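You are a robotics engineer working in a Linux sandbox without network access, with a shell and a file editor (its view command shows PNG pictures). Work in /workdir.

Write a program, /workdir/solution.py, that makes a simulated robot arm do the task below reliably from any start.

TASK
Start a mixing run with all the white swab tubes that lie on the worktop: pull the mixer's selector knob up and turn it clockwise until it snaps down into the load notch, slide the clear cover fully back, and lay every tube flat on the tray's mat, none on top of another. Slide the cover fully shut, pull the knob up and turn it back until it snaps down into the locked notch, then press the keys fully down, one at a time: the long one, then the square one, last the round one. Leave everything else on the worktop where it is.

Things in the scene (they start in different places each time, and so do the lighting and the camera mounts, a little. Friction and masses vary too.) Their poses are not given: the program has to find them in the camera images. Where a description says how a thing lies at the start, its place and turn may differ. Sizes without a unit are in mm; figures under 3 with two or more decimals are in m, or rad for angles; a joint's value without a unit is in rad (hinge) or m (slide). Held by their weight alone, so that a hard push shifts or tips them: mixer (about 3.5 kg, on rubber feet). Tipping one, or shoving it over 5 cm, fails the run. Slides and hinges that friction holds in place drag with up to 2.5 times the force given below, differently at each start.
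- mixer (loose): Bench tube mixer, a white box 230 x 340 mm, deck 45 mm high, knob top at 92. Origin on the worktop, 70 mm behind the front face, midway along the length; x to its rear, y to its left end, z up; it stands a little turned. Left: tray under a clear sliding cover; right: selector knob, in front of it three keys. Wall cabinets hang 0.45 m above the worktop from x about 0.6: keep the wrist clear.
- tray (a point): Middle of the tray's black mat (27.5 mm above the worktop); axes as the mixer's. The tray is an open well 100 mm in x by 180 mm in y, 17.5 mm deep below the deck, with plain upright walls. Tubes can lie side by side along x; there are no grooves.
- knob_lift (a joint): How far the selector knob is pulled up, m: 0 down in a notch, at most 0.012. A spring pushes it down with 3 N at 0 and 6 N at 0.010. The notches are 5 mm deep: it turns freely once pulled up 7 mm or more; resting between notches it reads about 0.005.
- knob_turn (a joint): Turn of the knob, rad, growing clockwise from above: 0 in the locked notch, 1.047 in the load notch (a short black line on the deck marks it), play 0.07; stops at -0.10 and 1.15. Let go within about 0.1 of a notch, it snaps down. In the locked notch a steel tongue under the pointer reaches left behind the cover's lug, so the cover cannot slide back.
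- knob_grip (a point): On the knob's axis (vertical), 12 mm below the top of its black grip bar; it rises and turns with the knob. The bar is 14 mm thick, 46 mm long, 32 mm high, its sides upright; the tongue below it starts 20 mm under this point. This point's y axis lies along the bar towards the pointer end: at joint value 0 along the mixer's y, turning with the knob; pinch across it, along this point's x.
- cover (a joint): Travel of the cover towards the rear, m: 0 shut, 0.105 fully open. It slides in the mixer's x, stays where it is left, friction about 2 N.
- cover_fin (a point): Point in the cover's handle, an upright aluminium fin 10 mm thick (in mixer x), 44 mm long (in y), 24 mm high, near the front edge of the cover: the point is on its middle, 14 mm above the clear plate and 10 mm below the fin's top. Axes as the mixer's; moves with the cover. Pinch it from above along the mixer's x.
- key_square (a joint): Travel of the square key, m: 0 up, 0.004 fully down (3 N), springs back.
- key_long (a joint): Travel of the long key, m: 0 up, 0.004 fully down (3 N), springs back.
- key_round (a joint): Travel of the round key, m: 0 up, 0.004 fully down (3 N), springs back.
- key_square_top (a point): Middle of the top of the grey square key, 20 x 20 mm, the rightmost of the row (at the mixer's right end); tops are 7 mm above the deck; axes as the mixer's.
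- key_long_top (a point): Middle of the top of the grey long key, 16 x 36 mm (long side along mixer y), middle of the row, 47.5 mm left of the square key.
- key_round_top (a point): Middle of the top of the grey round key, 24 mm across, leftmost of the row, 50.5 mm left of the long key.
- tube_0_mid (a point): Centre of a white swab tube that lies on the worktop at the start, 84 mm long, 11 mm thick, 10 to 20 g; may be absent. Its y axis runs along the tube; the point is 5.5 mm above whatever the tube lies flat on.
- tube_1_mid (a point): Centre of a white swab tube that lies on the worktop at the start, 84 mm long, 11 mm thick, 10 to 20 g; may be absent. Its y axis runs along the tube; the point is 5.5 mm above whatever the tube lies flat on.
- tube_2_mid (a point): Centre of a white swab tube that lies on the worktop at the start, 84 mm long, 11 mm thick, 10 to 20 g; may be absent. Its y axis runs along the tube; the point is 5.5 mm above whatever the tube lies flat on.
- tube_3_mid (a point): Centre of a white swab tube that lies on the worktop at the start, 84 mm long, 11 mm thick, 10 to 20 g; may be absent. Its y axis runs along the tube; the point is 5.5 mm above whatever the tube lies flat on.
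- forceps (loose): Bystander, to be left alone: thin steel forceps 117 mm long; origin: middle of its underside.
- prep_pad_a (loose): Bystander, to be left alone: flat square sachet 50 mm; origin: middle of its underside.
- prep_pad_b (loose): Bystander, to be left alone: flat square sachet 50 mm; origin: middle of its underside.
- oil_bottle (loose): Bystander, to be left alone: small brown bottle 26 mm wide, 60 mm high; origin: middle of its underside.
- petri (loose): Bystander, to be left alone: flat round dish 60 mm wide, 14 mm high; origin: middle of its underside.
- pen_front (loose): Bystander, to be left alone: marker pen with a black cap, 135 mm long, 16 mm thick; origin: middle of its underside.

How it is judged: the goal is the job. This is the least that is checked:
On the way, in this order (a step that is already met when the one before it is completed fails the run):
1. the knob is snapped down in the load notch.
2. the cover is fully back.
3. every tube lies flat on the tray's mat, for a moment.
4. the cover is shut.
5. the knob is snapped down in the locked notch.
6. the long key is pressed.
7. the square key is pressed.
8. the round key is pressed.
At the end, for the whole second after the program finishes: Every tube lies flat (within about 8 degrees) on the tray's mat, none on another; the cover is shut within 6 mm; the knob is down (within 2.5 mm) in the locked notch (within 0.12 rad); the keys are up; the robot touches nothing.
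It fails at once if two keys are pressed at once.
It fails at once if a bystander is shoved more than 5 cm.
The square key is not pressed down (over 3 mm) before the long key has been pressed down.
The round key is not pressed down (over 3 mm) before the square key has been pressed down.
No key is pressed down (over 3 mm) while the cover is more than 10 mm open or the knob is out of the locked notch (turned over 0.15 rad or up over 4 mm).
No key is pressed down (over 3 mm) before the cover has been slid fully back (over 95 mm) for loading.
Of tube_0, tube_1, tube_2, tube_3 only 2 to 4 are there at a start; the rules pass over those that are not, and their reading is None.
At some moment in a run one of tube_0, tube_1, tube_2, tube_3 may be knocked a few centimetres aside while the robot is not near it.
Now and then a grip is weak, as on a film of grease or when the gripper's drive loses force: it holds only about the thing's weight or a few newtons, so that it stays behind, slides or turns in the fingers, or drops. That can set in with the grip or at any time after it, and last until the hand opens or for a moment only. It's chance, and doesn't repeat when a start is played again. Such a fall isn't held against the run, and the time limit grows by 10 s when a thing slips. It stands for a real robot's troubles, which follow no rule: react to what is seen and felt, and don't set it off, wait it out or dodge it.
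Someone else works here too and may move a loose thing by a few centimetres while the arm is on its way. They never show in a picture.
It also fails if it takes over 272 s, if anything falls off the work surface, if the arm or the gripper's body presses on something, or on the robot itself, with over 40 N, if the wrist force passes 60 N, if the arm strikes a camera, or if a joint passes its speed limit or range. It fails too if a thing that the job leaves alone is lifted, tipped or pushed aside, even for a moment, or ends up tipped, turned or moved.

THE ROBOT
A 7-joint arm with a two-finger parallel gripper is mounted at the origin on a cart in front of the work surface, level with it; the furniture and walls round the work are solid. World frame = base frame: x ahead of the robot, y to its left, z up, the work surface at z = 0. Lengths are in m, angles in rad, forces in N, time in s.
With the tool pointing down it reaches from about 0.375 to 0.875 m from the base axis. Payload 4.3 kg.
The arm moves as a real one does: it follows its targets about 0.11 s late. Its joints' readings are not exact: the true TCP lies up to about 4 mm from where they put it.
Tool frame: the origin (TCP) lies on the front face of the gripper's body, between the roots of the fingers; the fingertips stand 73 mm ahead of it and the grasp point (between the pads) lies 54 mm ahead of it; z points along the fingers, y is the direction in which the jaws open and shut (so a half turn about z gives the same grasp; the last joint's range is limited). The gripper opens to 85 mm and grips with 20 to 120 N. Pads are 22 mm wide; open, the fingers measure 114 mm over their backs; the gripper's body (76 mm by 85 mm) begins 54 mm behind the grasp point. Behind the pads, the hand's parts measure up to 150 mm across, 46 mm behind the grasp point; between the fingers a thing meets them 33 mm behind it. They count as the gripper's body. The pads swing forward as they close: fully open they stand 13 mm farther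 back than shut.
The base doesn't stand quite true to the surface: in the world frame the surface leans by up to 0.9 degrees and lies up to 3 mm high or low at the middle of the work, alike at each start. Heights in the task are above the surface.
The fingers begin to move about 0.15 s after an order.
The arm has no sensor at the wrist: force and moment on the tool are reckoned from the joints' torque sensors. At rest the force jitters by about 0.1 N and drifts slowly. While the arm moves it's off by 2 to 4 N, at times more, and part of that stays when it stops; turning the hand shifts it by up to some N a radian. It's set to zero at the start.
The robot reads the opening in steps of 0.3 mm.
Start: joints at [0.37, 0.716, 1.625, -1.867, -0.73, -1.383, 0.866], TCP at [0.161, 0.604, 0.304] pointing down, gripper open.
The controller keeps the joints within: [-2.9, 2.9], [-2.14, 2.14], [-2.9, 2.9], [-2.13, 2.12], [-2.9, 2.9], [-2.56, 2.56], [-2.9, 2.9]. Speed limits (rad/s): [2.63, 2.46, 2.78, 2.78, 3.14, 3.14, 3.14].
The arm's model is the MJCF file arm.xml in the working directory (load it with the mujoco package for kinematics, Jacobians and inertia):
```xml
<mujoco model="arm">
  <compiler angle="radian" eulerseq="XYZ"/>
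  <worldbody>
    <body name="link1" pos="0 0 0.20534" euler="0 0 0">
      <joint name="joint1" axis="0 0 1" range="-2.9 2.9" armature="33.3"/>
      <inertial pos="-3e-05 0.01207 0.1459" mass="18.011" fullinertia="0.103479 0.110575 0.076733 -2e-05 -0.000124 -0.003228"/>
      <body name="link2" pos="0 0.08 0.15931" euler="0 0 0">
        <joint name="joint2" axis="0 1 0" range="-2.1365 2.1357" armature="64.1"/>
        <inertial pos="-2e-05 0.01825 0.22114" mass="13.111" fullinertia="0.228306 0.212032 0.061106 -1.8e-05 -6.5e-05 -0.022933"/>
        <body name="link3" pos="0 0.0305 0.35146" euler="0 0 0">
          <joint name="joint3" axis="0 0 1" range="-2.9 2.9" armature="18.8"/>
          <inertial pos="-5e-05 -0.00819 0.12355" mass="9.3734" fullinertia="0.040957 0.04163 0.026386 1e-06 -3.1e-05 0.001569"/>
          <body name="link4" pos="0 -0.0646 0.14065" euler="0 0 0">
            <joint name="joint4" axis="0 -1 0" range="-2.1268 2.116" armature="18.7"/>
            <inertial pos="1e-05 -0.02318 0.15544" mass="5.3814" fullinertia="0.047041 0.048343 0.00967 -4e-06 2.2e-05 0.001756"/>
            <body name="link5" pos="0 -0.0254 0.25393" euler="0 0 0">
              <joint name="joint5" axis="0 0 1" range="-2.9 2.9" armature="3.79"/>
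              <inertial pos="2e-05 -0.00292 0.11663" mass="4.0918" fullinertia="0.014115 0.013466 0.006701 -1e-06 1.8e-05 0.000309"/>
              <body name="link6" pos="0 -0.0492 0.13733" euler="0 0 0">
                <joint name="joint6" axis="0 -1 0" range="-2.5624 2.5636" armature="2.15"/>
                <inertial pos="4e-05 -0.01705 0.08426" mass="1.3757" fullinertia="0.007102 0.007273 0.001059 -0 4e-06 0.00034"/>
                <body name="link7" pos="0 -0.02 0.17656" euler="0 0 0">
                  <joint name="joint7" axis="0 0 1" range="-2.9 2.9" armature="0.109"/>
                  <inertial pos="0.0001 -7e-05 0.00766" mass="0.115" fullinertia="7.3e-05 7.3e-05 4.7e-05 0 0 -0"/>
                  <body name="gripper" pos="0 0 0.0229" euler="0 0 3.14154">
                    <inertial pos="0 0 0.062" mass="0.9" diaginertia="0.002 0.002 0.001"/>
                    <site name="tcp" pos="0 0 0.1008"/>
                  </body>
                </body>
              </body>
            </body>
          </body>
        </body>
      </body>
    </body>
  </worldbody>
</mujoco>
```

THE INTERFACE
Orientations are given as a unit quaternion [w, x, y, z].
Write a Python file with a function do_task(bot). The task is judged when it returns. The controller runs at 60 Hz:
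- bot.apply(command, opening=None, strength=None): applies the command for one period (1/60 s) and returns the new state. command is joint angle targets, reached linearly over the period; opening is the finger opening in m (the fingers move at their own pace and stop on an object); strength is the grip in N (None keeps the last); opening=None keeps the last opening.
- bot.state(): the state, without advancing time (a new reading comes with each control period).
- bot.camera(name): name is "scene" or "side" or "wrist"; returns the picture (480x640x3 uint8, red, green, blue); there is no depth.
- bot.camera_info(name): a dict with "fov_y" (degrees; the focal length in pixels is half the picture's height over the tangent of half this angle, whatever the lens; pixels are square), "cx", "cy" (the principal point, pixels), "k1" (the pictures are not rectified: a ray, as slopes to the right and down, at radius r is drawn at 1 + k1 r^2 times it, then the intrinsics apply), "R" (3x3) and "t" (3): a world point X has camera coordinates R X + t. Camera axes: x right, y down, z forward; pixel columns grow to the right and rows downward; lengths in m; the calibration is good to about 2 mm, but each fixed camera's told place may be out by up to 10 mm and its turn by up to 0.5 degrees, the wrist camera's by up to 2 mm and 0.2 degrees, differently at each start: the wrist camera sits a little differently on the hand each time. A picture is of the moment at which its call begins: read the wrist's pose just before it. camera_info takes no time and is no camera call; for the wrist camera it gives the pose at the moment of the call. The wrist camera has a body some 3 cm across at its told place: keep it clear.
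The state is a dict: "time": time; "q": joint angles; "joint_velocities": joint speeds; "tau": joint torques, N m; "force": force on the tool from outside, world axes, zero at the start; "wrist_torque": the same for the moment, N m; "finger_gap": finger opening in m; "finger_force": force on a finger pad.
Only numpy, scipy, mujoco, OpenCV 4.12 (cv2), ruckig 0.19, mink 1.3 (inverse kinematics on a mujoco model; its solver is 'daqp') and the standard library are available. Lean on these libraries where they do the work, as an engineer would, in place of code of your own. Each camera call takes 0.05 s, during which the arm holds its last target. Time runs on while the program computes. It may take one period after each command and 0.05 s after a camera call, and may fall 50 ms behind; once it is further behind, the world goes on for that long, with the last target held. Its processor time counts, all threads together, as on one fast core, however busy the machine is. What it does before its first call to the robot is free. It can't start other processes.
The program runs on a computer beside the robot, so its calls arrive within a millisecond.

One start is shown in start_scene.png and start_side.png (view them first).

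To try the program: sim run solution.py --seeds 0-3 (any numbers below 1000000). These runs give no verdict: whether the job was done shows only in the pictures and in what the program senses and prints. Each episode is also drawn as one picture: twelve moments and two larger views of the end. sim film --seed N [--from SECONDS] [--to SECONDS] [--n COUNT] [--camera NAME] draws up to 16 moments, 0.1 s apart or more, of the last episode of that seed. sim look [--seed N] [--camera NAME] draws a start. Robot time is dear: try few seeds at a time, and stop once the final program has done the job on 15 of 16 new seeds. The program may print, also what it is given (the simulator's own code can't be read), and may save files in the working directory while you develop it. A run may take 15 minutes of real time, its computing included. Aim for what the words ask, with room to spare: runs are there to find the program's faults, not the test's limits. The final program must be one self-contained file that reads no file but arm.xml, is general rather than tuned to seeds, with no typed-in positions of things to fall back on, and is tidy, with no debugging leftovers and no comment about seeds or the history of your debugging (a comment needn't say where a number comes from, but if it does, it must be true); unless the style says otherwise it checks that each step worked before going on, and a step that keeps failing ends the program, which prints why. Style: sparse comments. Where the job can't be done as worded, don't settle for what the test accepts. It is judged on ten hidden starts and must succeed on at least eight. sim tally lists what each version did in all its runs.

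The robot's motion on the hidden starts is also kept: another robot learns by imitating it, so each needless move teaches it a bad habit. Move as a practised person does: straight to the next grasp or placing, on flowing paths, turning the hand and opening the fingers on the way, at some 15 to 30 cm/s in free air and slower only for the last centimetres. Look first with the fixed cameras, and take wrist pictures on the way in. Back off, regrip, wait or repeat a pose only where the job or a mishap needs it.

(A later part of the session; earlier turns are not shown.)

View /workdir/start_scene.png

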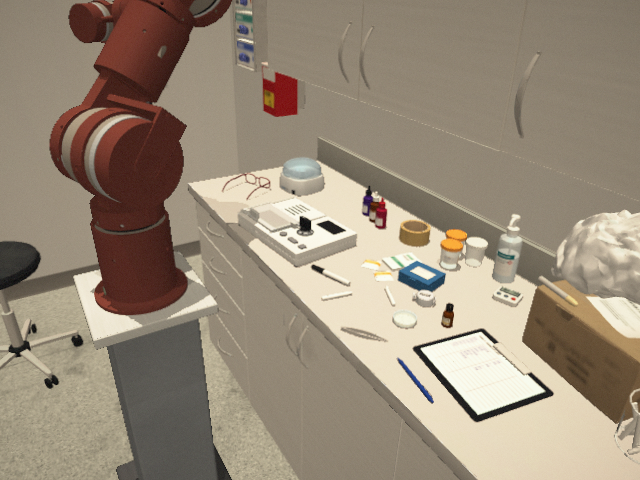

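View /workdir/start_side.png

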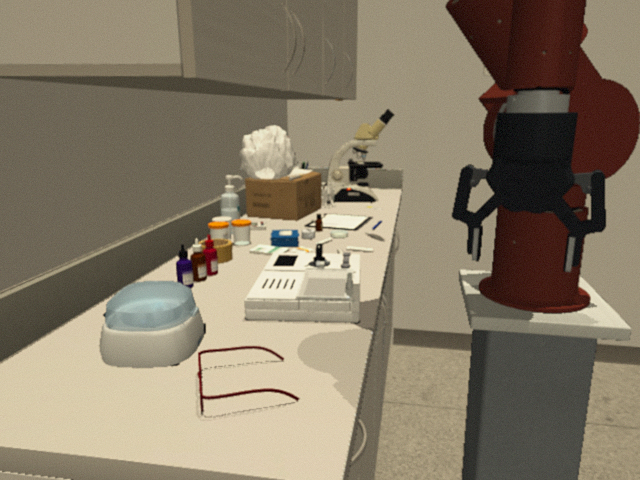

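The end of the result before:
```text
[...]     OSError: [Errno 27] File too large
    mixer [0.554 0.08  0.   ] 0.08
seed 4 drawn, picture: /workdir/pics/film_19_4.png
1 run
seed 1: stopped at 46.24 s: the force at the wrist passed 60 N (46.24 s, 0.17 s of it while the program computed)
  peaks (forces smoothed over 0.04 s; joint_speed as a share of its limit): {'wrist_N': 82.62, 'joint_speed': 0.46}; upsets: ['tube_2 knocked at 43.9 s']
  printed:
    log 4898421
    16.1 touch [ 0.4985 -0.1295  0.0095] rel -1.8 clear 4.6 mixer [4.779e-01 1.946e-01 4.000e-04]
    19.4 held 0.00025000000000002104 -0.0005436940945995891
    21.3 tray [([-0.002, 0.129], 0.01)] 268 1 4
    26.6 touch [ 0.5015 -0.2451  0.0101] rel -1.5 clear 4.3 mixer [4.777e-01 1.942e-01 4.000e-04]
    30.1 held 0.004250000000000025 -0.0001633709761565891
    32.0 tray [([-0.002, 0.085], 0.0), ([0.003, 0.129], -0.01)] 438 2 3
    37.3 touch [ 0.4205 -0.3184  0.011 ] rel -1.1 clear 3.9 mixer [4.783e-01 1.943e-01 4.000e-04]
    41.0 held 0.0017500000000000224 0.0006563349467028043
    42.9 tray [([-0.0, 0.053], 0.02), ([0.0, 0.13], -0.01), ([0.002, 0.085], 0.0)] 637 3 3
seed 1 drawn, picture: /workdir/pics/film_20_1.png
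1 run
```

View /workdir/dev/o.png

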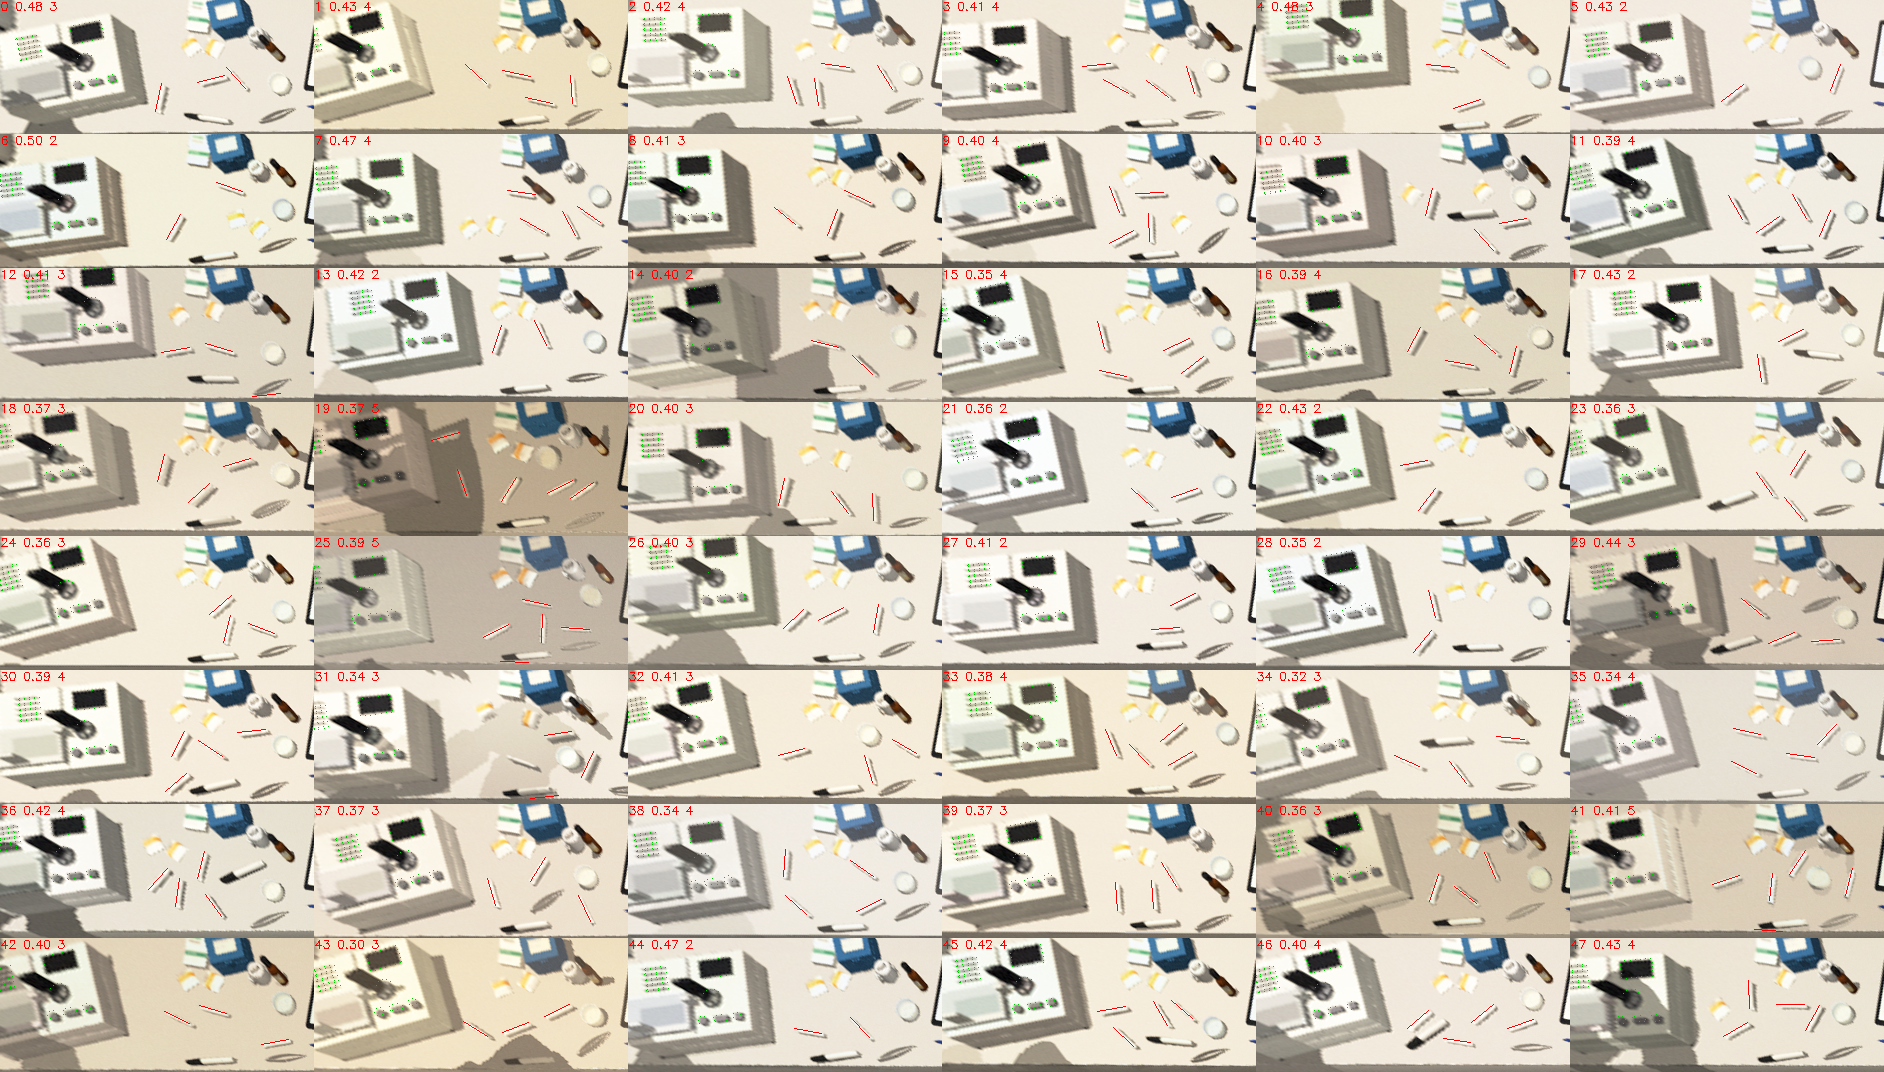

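```bash
cd /workdir && cat -n solution.py | sed -n 1,520p
```

```bash
cd /workdir && cat -n solution.py | sed -n 520,1100p
```

```bash
cd /workdir/dev && ls -la . logs && cat go rec.py tr.py wv.py sheet.py common.py ed.py
```

```text
     1	"""Load the swab tubes into the bench mixer and start it."""
     2	from dataclasses import dataclass
     3	
     4	import cv2
     5	import mink
     6	import mujoco
     7	import numpy as np
     8	import ruckig
     9	from scipy.spatial.transform import Rotation
    10	
    11	cv2.setNumThreads(1)
    12	
    13	# Hand and motion. Hand positions are those of the pinch point, TIP behind the shut fingertips.
    14	DT = 1 / 60
    15	PINCH, TIP, PINCH_TO_WRIST = 0.0663, 0.010, 0.366
    16	SPEED_LIMITS = np.array([2.63, 2.46, 2.78, 2.78, 3.14, 3.14, 3.14])
    17	INERTIA_LEAD = 0.004
    18	FRICTION = np.array([3.0, 2.4, 2.4, 3.8, 2.8, 2.6, 0.0]) * 1e-3
    19	FAST, NEAR = 0.28, 0.14
    20	YAW_RANGE = (-1.9, 1.3)
    21	
    22	# The mixer, in its own frame.
    23	BODY = (-0.070, 0.160, -0.170, 0.170)
    24	TRAY = (-0.050, 0.0485, -0.020, 0.160)
    25	OPEN_COVER = (0.0485, 0.160, -0.020, 0.170)
    26	DECK, MAT, COVER_TOP, KNOB_TOP, KEY_TOP = 0.045, 0.0275, 0.052, 0.092, 0.052
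    27	KNOB = np.array([0.030, -0.075, 0.080])
    28	LOCKED, LOAD = 0.0, 1.047
    29	FIN = np.array([-0.0465, 0.095, 0.069])
    30	COVER_FRONT = -0.0565
    31	COVER_TRAVEL, KEY_TRAVEL = 0.105, 0.004
    32	KEYS = {"long": (-0.0355, -0.1025), "square": (-0.0355, -0.150), "round": (-0.0355, -0.052)}
    33	CARRY = 0.125
    34	
    35	TUBE_LENGTH, TUBE_RADIUS = 0.084, 0.0055
    36	REACH = (0.33, 0.67, -0.60, 0.50)
    37	TUBE_OPENING, TIP_CLEARANCE = 0.023, 0.0028
    38	WORKTOP_SLOPE = np.array([-0.003, -0.003])
    39	UP = np.array([0.0, 0.0, 1.0])
    40	
    41	
    42	class Failure(Exception):
    43	    """A step that could not be done."""
    44	
    45	
    46	def rz(angle):
    47	    c, s = np.cos(angle), np.sin(angle)
    48	    return np.array([[c, -s, 0], [s, c, 0], [0, 0, 1]])
    49	
    50	
    51	def soft_ramp(x, width):
    52	    return width * np.logaddexp(0, x / width)
    53	
    54	
    55	def apart(a, b):
    56	    return float(np.hypot(a[0] - b[0], a[1] - b[1]))
    57	
    58	
    59	def outside(points, box):
    60	    """Signed distance of points from a box in the plane."""
    61	    x, y = points[..., 0], points[..., 1]
    62	    return np.maximum(np.maximum(box[0] - x, x - box[1]), np.maximum(box[2] - y, y - box[3]))
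    63	
    64	
    65	@dataclass(eq=False)
    66	class Frame:
    67	    p: np.ndarray
    68	    yaw: float
    69	
    70	    def world(self, points):
    71	        return np.asarray(points) @ rz(self.yaw).T + self.p
    72	
    73	    def local(self, points):
    74	        return (np.asarray(points) - self.p) @ rz(self.yaw)
    75	
    76	    def grid(self, half_x, half_y, step):
    77	        """World points of a level raster: columns run along x, rows along y."""
    78	        x, y = (np.arange(-round(h / step), round(h / step) + 1) * step for h in (half_x, half_y))
    79	        axes = rz(self.yaw)
    80	        return self.p + x[None, :, None] * axes[:, 0] + y[:, None, None] * axes[:, 1]
    81	
    82	    def spine(self):
    83	        """Points along a tube that lies on this frame's x axis."""
    84	        return self.world(np.outer(np.linspace(-0.5, 0.5, 15) * TUBE_LENGTH, [1, 0, 0]))
    85	
    86	
    87	# ---------------------------------------------------------------- motion
    88	
    89	def hand_axes(yaw, lean):
    90	    return Rotation.from_rotvec([-lean[1], lean[0], 0]).as_matrix() @ rz(yaw) @ np.diag([1, -1, -1])
    91	
    92	
    93	class Arm:
    94	    """Moves the hand by overlapping straight strokes, which add up to rounded paths.
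    95	
    96	    A pose is x, y, z, yaw, the wrist's lean towards x and y, and an offset of the elbow.
    97	    """
    98	
    99	    def __init__(self, bot):
   100	        self.bot, self.state = bot, bot.state()
   101	        self.model = mujoco.MjModel.from_xml_path("arm.xml")
   102	        self.data = mujoco.MjData(self.model)
   103	        self.config = mink.Configuration(self.model, np.array(self.state["q"]))
   104	        self.hand_task = mink.FrameTask("tcp", "site", 1.0, 0.5)
   105	        self.elbow_task = mink.PostureTask(self.model, 0.03 * np.eye(7)[2])
   106	        self.limits = [
   107	            mink.ConfigurationLimit(self.model, gain=0.2, min_distance_from_limits=0.03),
   108	            mink.VelocityLimit(self.model, {f"joint{i + 1}": 0.75 * v for i, v in enumerate(SPEED_LIMITS)})]
   109	        p, axes = self.hand()
   110	        yaw = np.arctan2(axes[1, 0], axes[0, 0])
   111	        self.goal = np.r_[p, yaw, -axes[:2, 2], self.state["q"][2] - self.elbow(p)]
   112	        self.pose, self.strokes, self.clock = self.goal.copy(), [], 0.0
   113	        self.opening = self.strength = self.drift = None
   114	        self.friction, self.absorbed = np.zeros((2, 7))
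   115	        self.touching, self.behind = False, 0.0
   116	
   117	    @staticmethod
   118	    def elbow(p):
   119	        """Joint 3: aside for near points, where joint 4 would run out of range, and on the right
   120	        such that the wrist's housing does not point at the cabinets."""
   121	        nearness = np.exp(-((max(np.hypot(p[0], p[1]), 0.33) - 0.33) / 0.19) ** 2)
   122	        return 0.4 - 1.2 * nearness + 1.3 * soft_ramp(-p[1] - 0.2, 0.06)
   123	
   124	    @staticmethod
   125	    def cabinet_lean(p):
   126	        """Lean towards the base that keeps the wrist clear of the wall cabinets."""
   127	        below = np.exp(-max(p[2] - TIP, 0) / 0.04)
   128	        reach = 0.56 * below + (1 - below) * (0.48 - 0.03 * (1 - np.tanh((p[1] + 0.08) / 0.1)) / 2)
   129	        return np.arcsin(min(soft_ramp(p[0] - reach, 0.006) / PINCH_TO_WRIST, 0.7))
   130	
   131	    def hand(self):
   132	        self.data.qpos[:] = self.state["q"]
   133	        mujoco.mj_kinematics(self.model, self.data)
   134	        axes = self.data.site_xmat[0].reshape(3, 3).copy()
   135	        return self.data.site_xpos[0] + PINCH * axes[:, 2], axes
   136	
   137	    @property
   138	    def p(self):
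   139	        return self.hand()[0]
   140	
   141	    @property
   142	    def gap(self):
   143	        return self.state["finger_gap"]
   144	
   145	    @property
   146	    def force(self):
   147	        return np.asarray(self.state["force"])
   148	
   149	    @property
   150	    def time_left(self):
   151	        return max([start + path.duration - self.clock for start, path, _ in self.strokes], default=0.0)
   152	
   153	    def move(self, p=None, yaw=None, lean=None, speed=FAST):
   154	        """Begins a stroke to a new goal, on top of those under way."""
   155	        goal = self.goal.copy()
   156	        for part, value in ((slice(0, 3), p), (3, yaw), (slice(4, 6), lean), (6, 0.0)):
   157	            if value is not None:
   158	                goal[part] = value
   159	        d, self.goal = goal - self.goal, goal
   160	        length = max(np.linalg.norm(d[:3]), 0.19 * abs(d[3]), 0.5 * np.linalg.norm(d[4:6]), 0.3 * abs(d[6]))
   161	        if length > 1e-5:
   162	            ask, path = ruckig.InputParameter(1), ruckig.Trajectory(1)
   163	            ask.current_position, ask.target_position = [-length], [0.0]
   164	            ask.max_velocity, ask.max_acceleration, ask.max_jerk = [speed], [min(0.7, 0.1 + 2.2 * speed)], [3.0]
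   165	            ruckig.Ruckig(1).calculate(ask, path)
   166	            self.strokes.append((self.clock, path, d / length))
   167	
   168	    def step(self, pace=1.0):
   169	        pace, self.behind = pace + self.behind, 0.0
   170	        self.clock += pace * DT
   171	        self.strokes = [s for s in self.strokes if self.clock < s[0] + s[1].duration]
   172	        if self.drift:
   173	            self.goal[:3] += self.drift() * DT
   174	        self.pose, lead = self.goal.copy(), np.zeros(3)
   175	        for start, path, d in self.strokes:
   176	            (distance,), _, (acceleration,) = path.at_time(self.clock - start)
   177	            self.pose += distance * d
   178	            lead += INERTIA_LEAD * min(pace, 1) * acceleration * d[:3]
   179	        p, (yaw, lean_x, lean_y, elbow) = self.pose[:3] + lead, self.pose[3:]
   180	        lean_x = min(lean_x, max(lean_x, 0) - self.cabinet_lean(self.pose))
   181	        axes = hand_axes(yaw, (lean_x, lean_y))
   182	        self.hand_task.set_target(
   183	            mink.SE3.from_rotation_and_translation(mink.SO3.from_matrix(axes), p - PINCH * axes[:, 2]))
   184	        self.elbow_task.set_target(np.full(7, self.elbow(self.pose) + elbow))
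   185	        span = max(pace, 1) * DT
   186	        rates = mink.solve_ik(self.config, [self.hand_task, self.elbow_task], span, "daqp", 1e-6, limits=self.limits)
   187	        self.config.integrate_inplace(rates, span)
   188	        self.state = self.bot.apply(self.config.q + self.friction_lead(rates, span), self.opening, self.strength)
   189	
   190	    def friction_lead(self, rates, span):
   191	        """Makes up for joint friction until the servos have done so, which they do only at low speed."""
   192	        self.friction += (FRICTION * np.sign(rates) - self.friction) * (1 - np.exp(-abs(rates) * span / 0.001))
   193	        if self.touching:
   194	            self.absorbed = self.friction.copy()
   195	        elif abs(rates).max() < 0.4:
   196	            self.absorbed += (self.friction - self.absorbed) * span / 0.15
   197	        return self.friction - self.absorbed
   198	
   199	    def bridge_picture(self):
   200	        """The target is held for three periods during a picture: half is gone ahead, half caught up."""
   201	        if self.strokes:
   202	            self.step(2.5)
   203	            self.behind = 1.5
   204	
   205	    def run(self, left=0.0, until=None):
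   206	        """Follows the strokes until `left` seconds of them remain; True if `until` came first."""
   207	        while self.time_left > left:
   208	            self.step()
   209	            if until and until():
   210	                return True
   211	            if np.linalg.norm(self.force) > 35 and not self.touching:
   212	                self.stop()
   213	                raise Failure("the hand ran into something")
   214	        return False
   215	
   216	    def wait(self, seconds, until=None):
   217	        for _ in range(round(seconds / DT)):
   218	            self.step()
   219	            if until and until():
   220	                return True
   221	        return False
   222	
   223	    def stop(self):
   224	        """Stays where the hand really is."""
   225	        self.goal, self.strokes, self.touching = np.r_[self.p, self.pose[3:]], [], True
   226	
   227	    def brake(self):
   228	        for pace in np.linspace(1, 0, 15):
   229	            self.step(pace)
   230	        self.goal, self.strokes = self.pose.copy(), []
   231	
   232	    def lower(self, p, limit=8):
   233	        """Comes down to p; stops and returns False if something resists with `limit` newtons."""
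   234	        start = self.force[2]
   235	        self.move(p, speed=NEAR)
   236	        blocked = self.run(0.05, lambda: self.force[2] - start > limit)
   237	        if blocked:
   238	            self.stop()
   239	            self.goal[2] += 0.001
   240	        return not blocked
   241	
   242	    def push(self, p, direction, limit, creep, beyond):
   243	        """Moves almost to p and creeps on; True once resisted by `limit` newtons more than on the way."""
   244	        history = []
   245	
   246	        def excess():
   247	            history.append(-self.force @ direction)
   248	            return history[-1] - np.median(history[-60:])
   249	
   250	        self.move(p - 0.0025 * direction, speed=NEAR)
   251	        hit = self.run(0.1, lambda: excess() > limit + 7)
   252	        if not hit:
   253	            self.touching = True
   254	            self.move(p + beyond * direction, speed=creep)
   255	            hit = self.run(0, lambda: excess() > limit) or self.wait(0.2, lambda: excess() > limit)
   256	        if hit:
   257	            self.stop()
   258	        return hit
   259	
   260	    def grip(self, strength, meanwhile=None):
   261	        self.opening, self.strength = 0.0, strength
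   262	        gaps = [self.gap]
   263	
   264	        def still():
   265	            gaps.append(self.gap)
   266	            return len(gaps) > 4 and gaps[0] - gaps[-1] > 0.002 and gaps[-4] - gaps[-1] < 4e-4
   267	
   268	        self.step()
   269	        if meanwhile:
   270	            meanwhile()
   271	        self.wait(1.0, still)
   272	        return self.gap
   273	
   274	    def release(self, opening, meanwhile=None):
   275	        clear = min(self.gap + 0.004, opening - 0.001)
   276	        self.opening = opening
   277	        self.step()
   278	        if meanwhile:
   279	            meanwhile()
   280	        self.wait(0.8, lambda: self.gap > clear)
   281	
   282	
   283	# ---------------------------------------------------------------- pictures
   284	
   285	class View:
   286	    """A picture with its calibration; `free` marks the pixels that the hand does not hide."""
   287	
   288	    def __init__(self, image, info, gap=None, shift=(0, 0, 0)):
   289	        self.image, self.axes, self.k1 = image, np.asarray(info["R"]), info["k1"]
   290	        self.focal = 240 / np.tan(np.radians(info["fov_y"]) / 2)
   291	        self.centre = np.array([info["cx"], info["cy"]])
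   292	        self.eye = -self.axes.T @ (np.asarray(info["t"]) + shift)
   293	        self.far = gap is None
   294	        self.shade = logarithm(cv2.cvtColor(image, cv2.COLOR_RGB2GRAY))
   295	        self.free = np.zeros(self.shade.shape, np.uint8)
   296	        self.free[2:-2, 2:-2] = 1
   297	        if not self.far:
   298	            h, top = 1300 * gap, 285 + 2000 * gap ** 2
   299	            finger = [(h - 8, top), (h + 28, top), (h + 62, top + 45), (h + 135, top + 55),
   300	                      (330, 440 - 0.8 * h), (330, 480), (0, 480), (0, 405), (h - 8, 405)]
   301	            for side in (-1, 1):
   302	                cv2.fillPoly(self.free, [np.int32([(325 + side * u, v) for u, v in finger])], 0)
   303	
   304	    def project(self, points):
   305	        c = ((points - self.eye) @ self.axes.T).astype(np.float32)
   306	        depth = np.maximum(c[..., 2], 1e-3)
   307	        x, y = c[..., 0] / depth, c[..., 1] / depth
   308	        scale = float(self.focal) * (1 + float(self.k1) * np.minimum(x * x + y * y, 3))
   309	        return x * scale + float(self.centre[0]), y * scale + float(self.centre[1])
   310	
   311	    def sample(self, points, image):
   312	        u, v = self.project(points)
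   313	        return cv2.remap(image, u, v, cv2.INTER_LINEAR), cv2.remap(self.free, u, v, cv2.INTER_NEAREST) > 0
   314	
   315	
   316	def logarithm(pixels):
   317	    return np.log(pixels.astype(np.float32) + 12)
   318	
   319	
   320	def mount_error(view):
   321	    """Offset of the wrist camera from its told place, from where it sees the open fingertips."""
   322	    def edge(profile, places):
   323	        rise = np.diff(profile)
   324	        k = 1 + rise[1:-1].argmax()
   325	        return np.average((places[k - 1:k + 2] + places[k:k + 3]) / 2, weights=np.maximum(rise[k - 1:k + 2], 1e-6))
   326	
   327	    tips, rows = [], np.arange(322, 292, -1)
   328	    for inward, column in ((1, 212), (-1, 437)):
   329	        columns = column + inward * np.arange(-13, 14)
   330	        u = edge(view.shade[338:352, columns].mean(0), columns)
   331	        tips.append((u, edge(view.shade[rows][:, round(u) - inward * np.arange(5, 11)].mean(1), rows)))
   332	    nominal_pixel, nominal_span, nominal_depth = np.array([324.9, 301.0]), 224.5, 0.141
   333	    depth = nominal_depth * nominal_span / (tips[1][0] - tips[0][0])
   334	    seen = np.r_[(np.mean(tips, 0) - view.centre) / view.focal, 1] * depth
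   335	    return np.clip(seen - np.r_[(nominal_pixel - view.centre) / view.focal, 1] * nominal_depth, -0.005, 0.005)
   336	
   337	
   338	# ---------------------------------------------------------------- the mixer
   339	
   340	def box_edges(x, y, size_x, size_y, z):
   341	    """Points on the outline of a dark rectangle, each with its outward normal."""
   342	    along_x = np.linspace(-1, 1, max(int(size_x / 0.004), 3)) * max(size_x / 2 - 0.003, 0)
   343	    along_y = np.linspace(-1, 1, int(size_y / 0.005)) * (size_y / 2 - 0.003)
   344	    return np.array([(x + s * size_x / 2, y + v, z, s, 0, 0) for s in (-1, 1) for v in along_y]
   345	                    + [(x + u, y + s * size_y / 2, z, 0, s, 0) for s in (-1, 1) for u in along_x])
   346	
   347	
   348	def arc_edges(x, y, radius, z, half_angle=np.pi):
   349	    a = np.arange(-half_angle, half_angle, 0.004 / radius)
   350	    return np.c_[x + radius * np.cos(a), y + radius * np.sin(a), np.full(len(a), z), np.cos(a), np.sin(a), 0 * a]
   351	
   352	
   353	# Display, keys, dial and vents.
   354	DECK_EDGES = np.vstack(
   355	    [box_edges(0.115, -0.0957, 0.0503, 0.0903, 0.0455), box_edges(*KEYS["long"], 0.0166, 0.0366, KEY_TOP),
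   356	     box_edges(*KEYS["square"], 0.0206, 0.0206, KEY_TOP), arc_edges(*KEYS["round"], 0.0123, KEY_TOP),
   357	     arc_edges(0.0297, -0.0755, 0.027, 0.046, 0.9)]
   358	    + [box_edges(0.075 + 0.015 * i, 0.0748, 0.0046, 0.0606, 0.0457) for i in range(5)])
   359	
   360	
   361	def mixer_edges(view, frame, cover_open):
   362	    """The deck's dark marks and, if it is uncovered, the mat's outline as this view sees it."""
   363	    if not cover_open:
   364	        return DECK_EDGES
   365	    mat = box_edges(0, 0.070, 0.100, 0.180, MAT)
   366	    mat = mat[(mat[:, 3] < 1) & (mat[:, 4] > -1)]
   367	    behind_rim = ((frame.local(view.eye) - mat[:, :3]) * mat[:, 3:]).sum(1) > 0
   368	    mat[behind_rim, 2] = DECK
   369	    return np.vstack([DECK_EDGES, mat])
   370	
   371	
   372	def search_mixer(view, guess, reach, turn, cover_open=False):
   373	    """Coarse pose: the shift and turn at which the mixer's edges best match the picture's."""
   374	    step = 0.003 if view.far else 0.002
   375	    edges, n = mixer_edges(view, guess, cover_open), round(reach / step)
   376	    middle = np.array([0.04, 0.0, DECK])
   377	    shade, free = view.sample(Frame(guess.world(middle), guess.yaw).grid(0.15 + reach, 0.21 + reach, step), view.shade)
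   378	    free = cv2.erode(free.astype(np.uint8), np.ones((3, 3)))
   379	    shade = cv2.GaussianBlur(shade, (3, 3), 0)
   380	    gx, gy = (cv2.Sobel(shade, cv2.CV_32F, *d, ksize=1) for d in ((1, 0), (0, 1)))
   381	    weight = free / (np.hypot(gx, gy) + 0.15)
   382	    gx, gy = (np.lib.stride_tricks.sliding_window_view(g * weight, (2 * n + 1, 2 * n + 1)) for g in (gx, gy))
   383	    eye = guess.local(view.eye) - middle
   384	    best = (-np.inf, guess)
   385	    for angle in np.arange(-round(turn / 0.025), round(turn / 0.025) + 1) * 0.025:
   386	        points, normals = (edges[:, :3] - middle) @ rz(angle).T, (edges[:, 3:] @ rz(angle).T).astype(np.float32)
   387	        points = eye + (points - eye) * (eye[2] / (eye[2] - points[:, 2:]))
   388	        c, r = (np.round(points[:, :2] / step).astype(int) + np.array(shade.shape[::-1]) // 2 - n).T
   389	        r, c = np.clip(r, 0, gx.shape[0] - 1), np.clip(c, 0, gx.shape[1] - 1)
   390	        score = np.tensordot(normals[:, 0], gx[r, c], 1) + np.tensordot(normals[:, 1], gy[r, c], 1)
   391	        i, j = np.unravel_index(score.argmax(), score.shape)
   392	        if score[i, j] > best[0]:
   393	            centre = guess.world(middle + [(j - n) * step, (i - n) * step, 0])
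   394	            best = (score[i, j], Frame(centre - rz(guess.yaw + angle) @ middle, guess.yaw + angle))
   395	    return best[1], best[0] / len(edges)
   396	
   397	
   398	def fit_mixer(view, frame, cover_open):
   399	    """Fine pose from the edges near where `frame` puts them; None if too few of them agree."""
   400	    edges, height = mixer_edges(view, frame, cover_open), frame.p[2]
   401	    for reach in (0.005, 0.003, 0.002):
   402	        offsets = np.linspace(-reach, reach, 21)
   403	        points, normals = frame.world(edges[:, :3]), edges[:, 3:] @ rz(frame.yaw).T
   404	        shade, free = view.sample(points[:, None] + offsets[:, None] * normals[:, None], view.shade)
   405	        rise = np.maximum(shade[:, 2:] - shade[:, :-2], 0)
   406	        rise *= abs(offsets[1:-1] - offsets[1:-1][rise.argmax(1), None]) < 0.0011
   407	        miss, seen = rise @ offsets[1:-1] / (rise.sum(1) + 1e-6), free.all(1)
   408	        sharp, rays = seen & (rise.sum(1) > 0.12), points - view.eye
   409	        jacobian = np.c_[normals[:, :2], -(normals * rays).sum(1) / rays[:, 2],
   410	                         np.cross(points - frame.p, normals)[:, 2]]
   411	        x, prior = np.zeros(4), np.array([0.05, 0.05, 200 if cover_open else 1, 1e-3])
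   412	        for scale in (reach / 2, 0.001, 0.0006, 0.0006):
   413	            weighted = jacobian.T * (sharp / (1 + ((jacobian @ x - miss) / scale) ** 2) ** 2)
   414	            x = np.linalg.solve(weighted @ jacobian + np.diag(prior),
   415	                                weighted @ miss + prior * [0, 0, height - frame.p[2], 0])
   416	        frame = Frame(frame.p + x[:3], frame.yaw + x[3])
   417	    agree = sharp & (abs(jacobian @ x - miss) < 0.0008)
   418	    for axis in (3, 4):
   419	        facing = abs(edges[:, axis]) > 0.7
   420	        if (agree & facing).sum() < max(8, 0.5 * (seen & facing).sum()):
   421	            return None
   422	    return frame
   423	
   424	
   425	def read_knob(view, mixer):
   426	    """Turn and lift of the knob from the white line on its bar; None if that is not seen."""
   427	    angles, lifts = np.arange(-0.2, 1.25, 0.02), np.arange(-0.002, 0.008, 0.001)
   428	    line = [(0, r, 0) for r in np.linspace(0.0025, 0.0195, 12)] * 2
   429	    around = [(s * 0.002, r, 0) for s in (-1, 1) for r in np.linspace(0.003, 0.019, 6)]
   430	    around += [(0, r, 0) for r in (0.0, 0.001, 0.021, 0.022)] * 3
   431	    pattern = np.array([np.array(line + around) @ rz(-a).T for a in angles]) + [*KNOB[:2], KNOB_TOP]
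   432	    points = pattern[:, None] + lifts[:, None, None] * UP
   433	    shade, free = view.sample(mixer.world(points.reshape(-1, 48, 3)), view.shade)
   434	    score = ((shade[:, :24].mean(1) - shade[:, 24:].mean(1)) * free.all(1)).reshape(len(angles), -1)
   435	    i, j = np.unravel_index(score.argmax(), score.shape)
   436	    return (angles[i], lifts[j]) if score[i, j] > 0.3 else None
   437	
   438	
   439	def read_cover(view, mixer):
   440	    """Travel of the cover from where the black mat ends; None if no mat shows."""
   441	    x = np.arange(TRAY[0], 0.060, 0.0005)
   442	    points = np.stack(np.broadcast_arrays(x, np.linspace(-0.005, 0.150, 32)[:, None], COVER_TOP), -1)
   443	    shade, free = view.sample(mixer.world(points), view.shade)
   444	    black = shade < np.percentile(shade[free], 90) - 0.9 if free.any() else free
   445	    edges = free[:, 6:] & free[:, :-6] & black[:, :-6] & (shade[:, 6:] - shade[:, :-6] > 0.6)
   446	    votes = edges.sum(0)
   447	    return x[3:-3][votes > 0.8 * votes.max()].mean() - COVER_FRONT if votes.max() > 8 else None
   448	
   449	
   450	# ---------------------------------------------------------------- the tubes
   451	
   452	def stripes(shade, rows, contrast):
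   453	    """Evidence, per pixel, that it is brighter and that it is darker than both sides `rows` away."""
   454	    padded = np.pad(shade, ((rows, rows), (0, 0)), "edge")
   455	    above, below = padded[:-2 * rows], padded[2 * rows:]
   456	    return (np.clip((shade - np.maximum(above, below)) / contrast, -0.5, 1),
   457	            np.clip((np.minimum(above, below) - shade) / (2 * contrast), 0, 1))
   458	
   459	
   460	def stripe_candidates(view, area, half_x, half_y, step=0.002):
   461	    """Bright tube-long stripes in a level area, best first. White stands out most in blue."""
   462	    points = area.grid(half_x, half_y, step)
   463	    rgb, free = view.sample(points, view.image)
   464	    shade, free = cv2.GaussianBlur(logarithm(rgb[..., 2]), (3, 3), 0.7), free.astype(np.float32)
   465	    h, w = shade.shape
   466	    best, heading = np.zeros((2, h, w), np.float32)
   467	    for angle in np.arange(0, np.pi, np.pi / 24):
   468	        size = np.int32(abs(rz(angle)[:2, :2]) @ [w, h]) + 2
   469	        turn = cv2.getRotationMatrix2D((w / 2, h / 2), np.degrees(angle), 1)
   470	        turn[:, 2] += (size - [w, h]) / 2
   471	        turned = cv2.warpAffine(shade, turn, size, borderMode=cv2.BORDER_REPLICATE)
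   472	        bright, dark = stripes(turned, 6, 0.04) if view.far else stripes(turned, 4, 0.08)
   473	        if view.far:
   474	            bright = 0.7 * bright + 0.3 * cv2.dilate(dark, np.ones((9, 1)))
   475	        score = cv2.blur(bright * cv2.erode(cv2.warpAffine(free, turn, size), np.ones((9, 1))), (39, 1))
   476	        score = cv2.warpAffine(score, turn, (w, h), flags=cv2.INTER_LINEAR | cv2.WARP_INVERSE_MAP)
   477	        heading[score > best] = angle
   478	        best = np.maximum(best, score)
   479	    peaks = np.argwhere((best > (0.6 if view.far else 0.5)) & (best == cv2.dilate(best, np.ones((7, 7)))))
   480	    return [Frame(points[r, c], area.yaw + heading[r, c]) for r, c in sorted(peaks, key=lambda rc: -best[tuple(rc)])]
   481	
   482	
   483	def fit_tube(view, tube, whole):
   484	    """Centres a candidate on its stripe; None unless it looks like a tube, all in view if `whole`."""
   485	    u, v = np.arange(-80, 81), np.arange(-24, 25)
   486	    core, axis = abs(u) <= 38, abs(v) <= 2
   487	    for last in (False, False, True):
   488	        rgb, free = view.sample(tube.grid(0.080, 0.024, 0.001), view.image)
   489	        colour = cv2.GaussianBlur(logarithm(rgb), (5, 3), 0)
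   490	        free = cv2.erode(free.astype(np.uint8), np.ones((17, 1))) > 0
   491	        blue, seen = colour[..., 2], free[24]
   492	        bright = np.maximum(stripes(blue, 12, 0.04)[0] if view.far else stripes(blue, 8, 0.08)[0], 0) * free
   493	        line, band = bright[axis].max(0), bright[abs(v) <= 6][:, core]
   494	        mass = band.sum(0)
   495	        if (mass > 1).sum() < 30:
   496	            return None
   497	        if last:
   498	            break
   499	        middle, weight = v[abs(v) <= 6] @ band / (mass + 1e-6), np.minimum(mass, 4)
   500	        for _ in range(2):
   501	            slope, offset = np.polyfit(u[core], middle, 1, w=weight)
   502	            weight = np.minimum(mass, 4) / (1 + (slope * u[core] + offset - middle) ** 2)
   503	        fit = np.convolve((line - 0.45) * seen, np.ones(83), "same")[abs(u) <= 25]
   504	        slide = np.flatnonzero(fit > fit.max() - 0.5).mean() - 25
   505	        tube = Frame(tube.world([slide * 0.001, (slope * slide + offset) * 0.001, 0]), tube.yaw + np.arctan(slope))
   506	
   507	    ends = [(side * u > 50) & (side * u < 66) for side in (-1, 1)]
   508	    columns, level = core & seen, blue[axis].max(0)
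   509	    if columns.sum() < 50 or line[columns].mean() < (0.85 if view.far else 0.65):
   510	        return None
   511	    if max(line[end].mean() for end in ends) > 0.5 or (whole and not seen[abs(u) < 60].all()):
   512	        return None
   513	    red = colour[..., 0]
   514	    hue = red - blue - np.median((red - blue)[24, columns])
   515	    if (abs(hue) > 0.35)[:, abs(u) < 55].mean() > 0.1:
   516	        return None
   517	    darkest = red[abs(v) <= 6].min(0)
   518	    black = ((np.minimum(red[:10].max(0), red[-10:].max(0)) > darkest + (0.15 if view.far else 0.3))
   519	             & (darkest < np.percentile(red[24, columns], 30) - 0.45) & (hue[24] < 0.3) & seen)
   520	    if any(black[end].sum() > max(0.6 * seen[end].sum(), 3) for end in ends):
```

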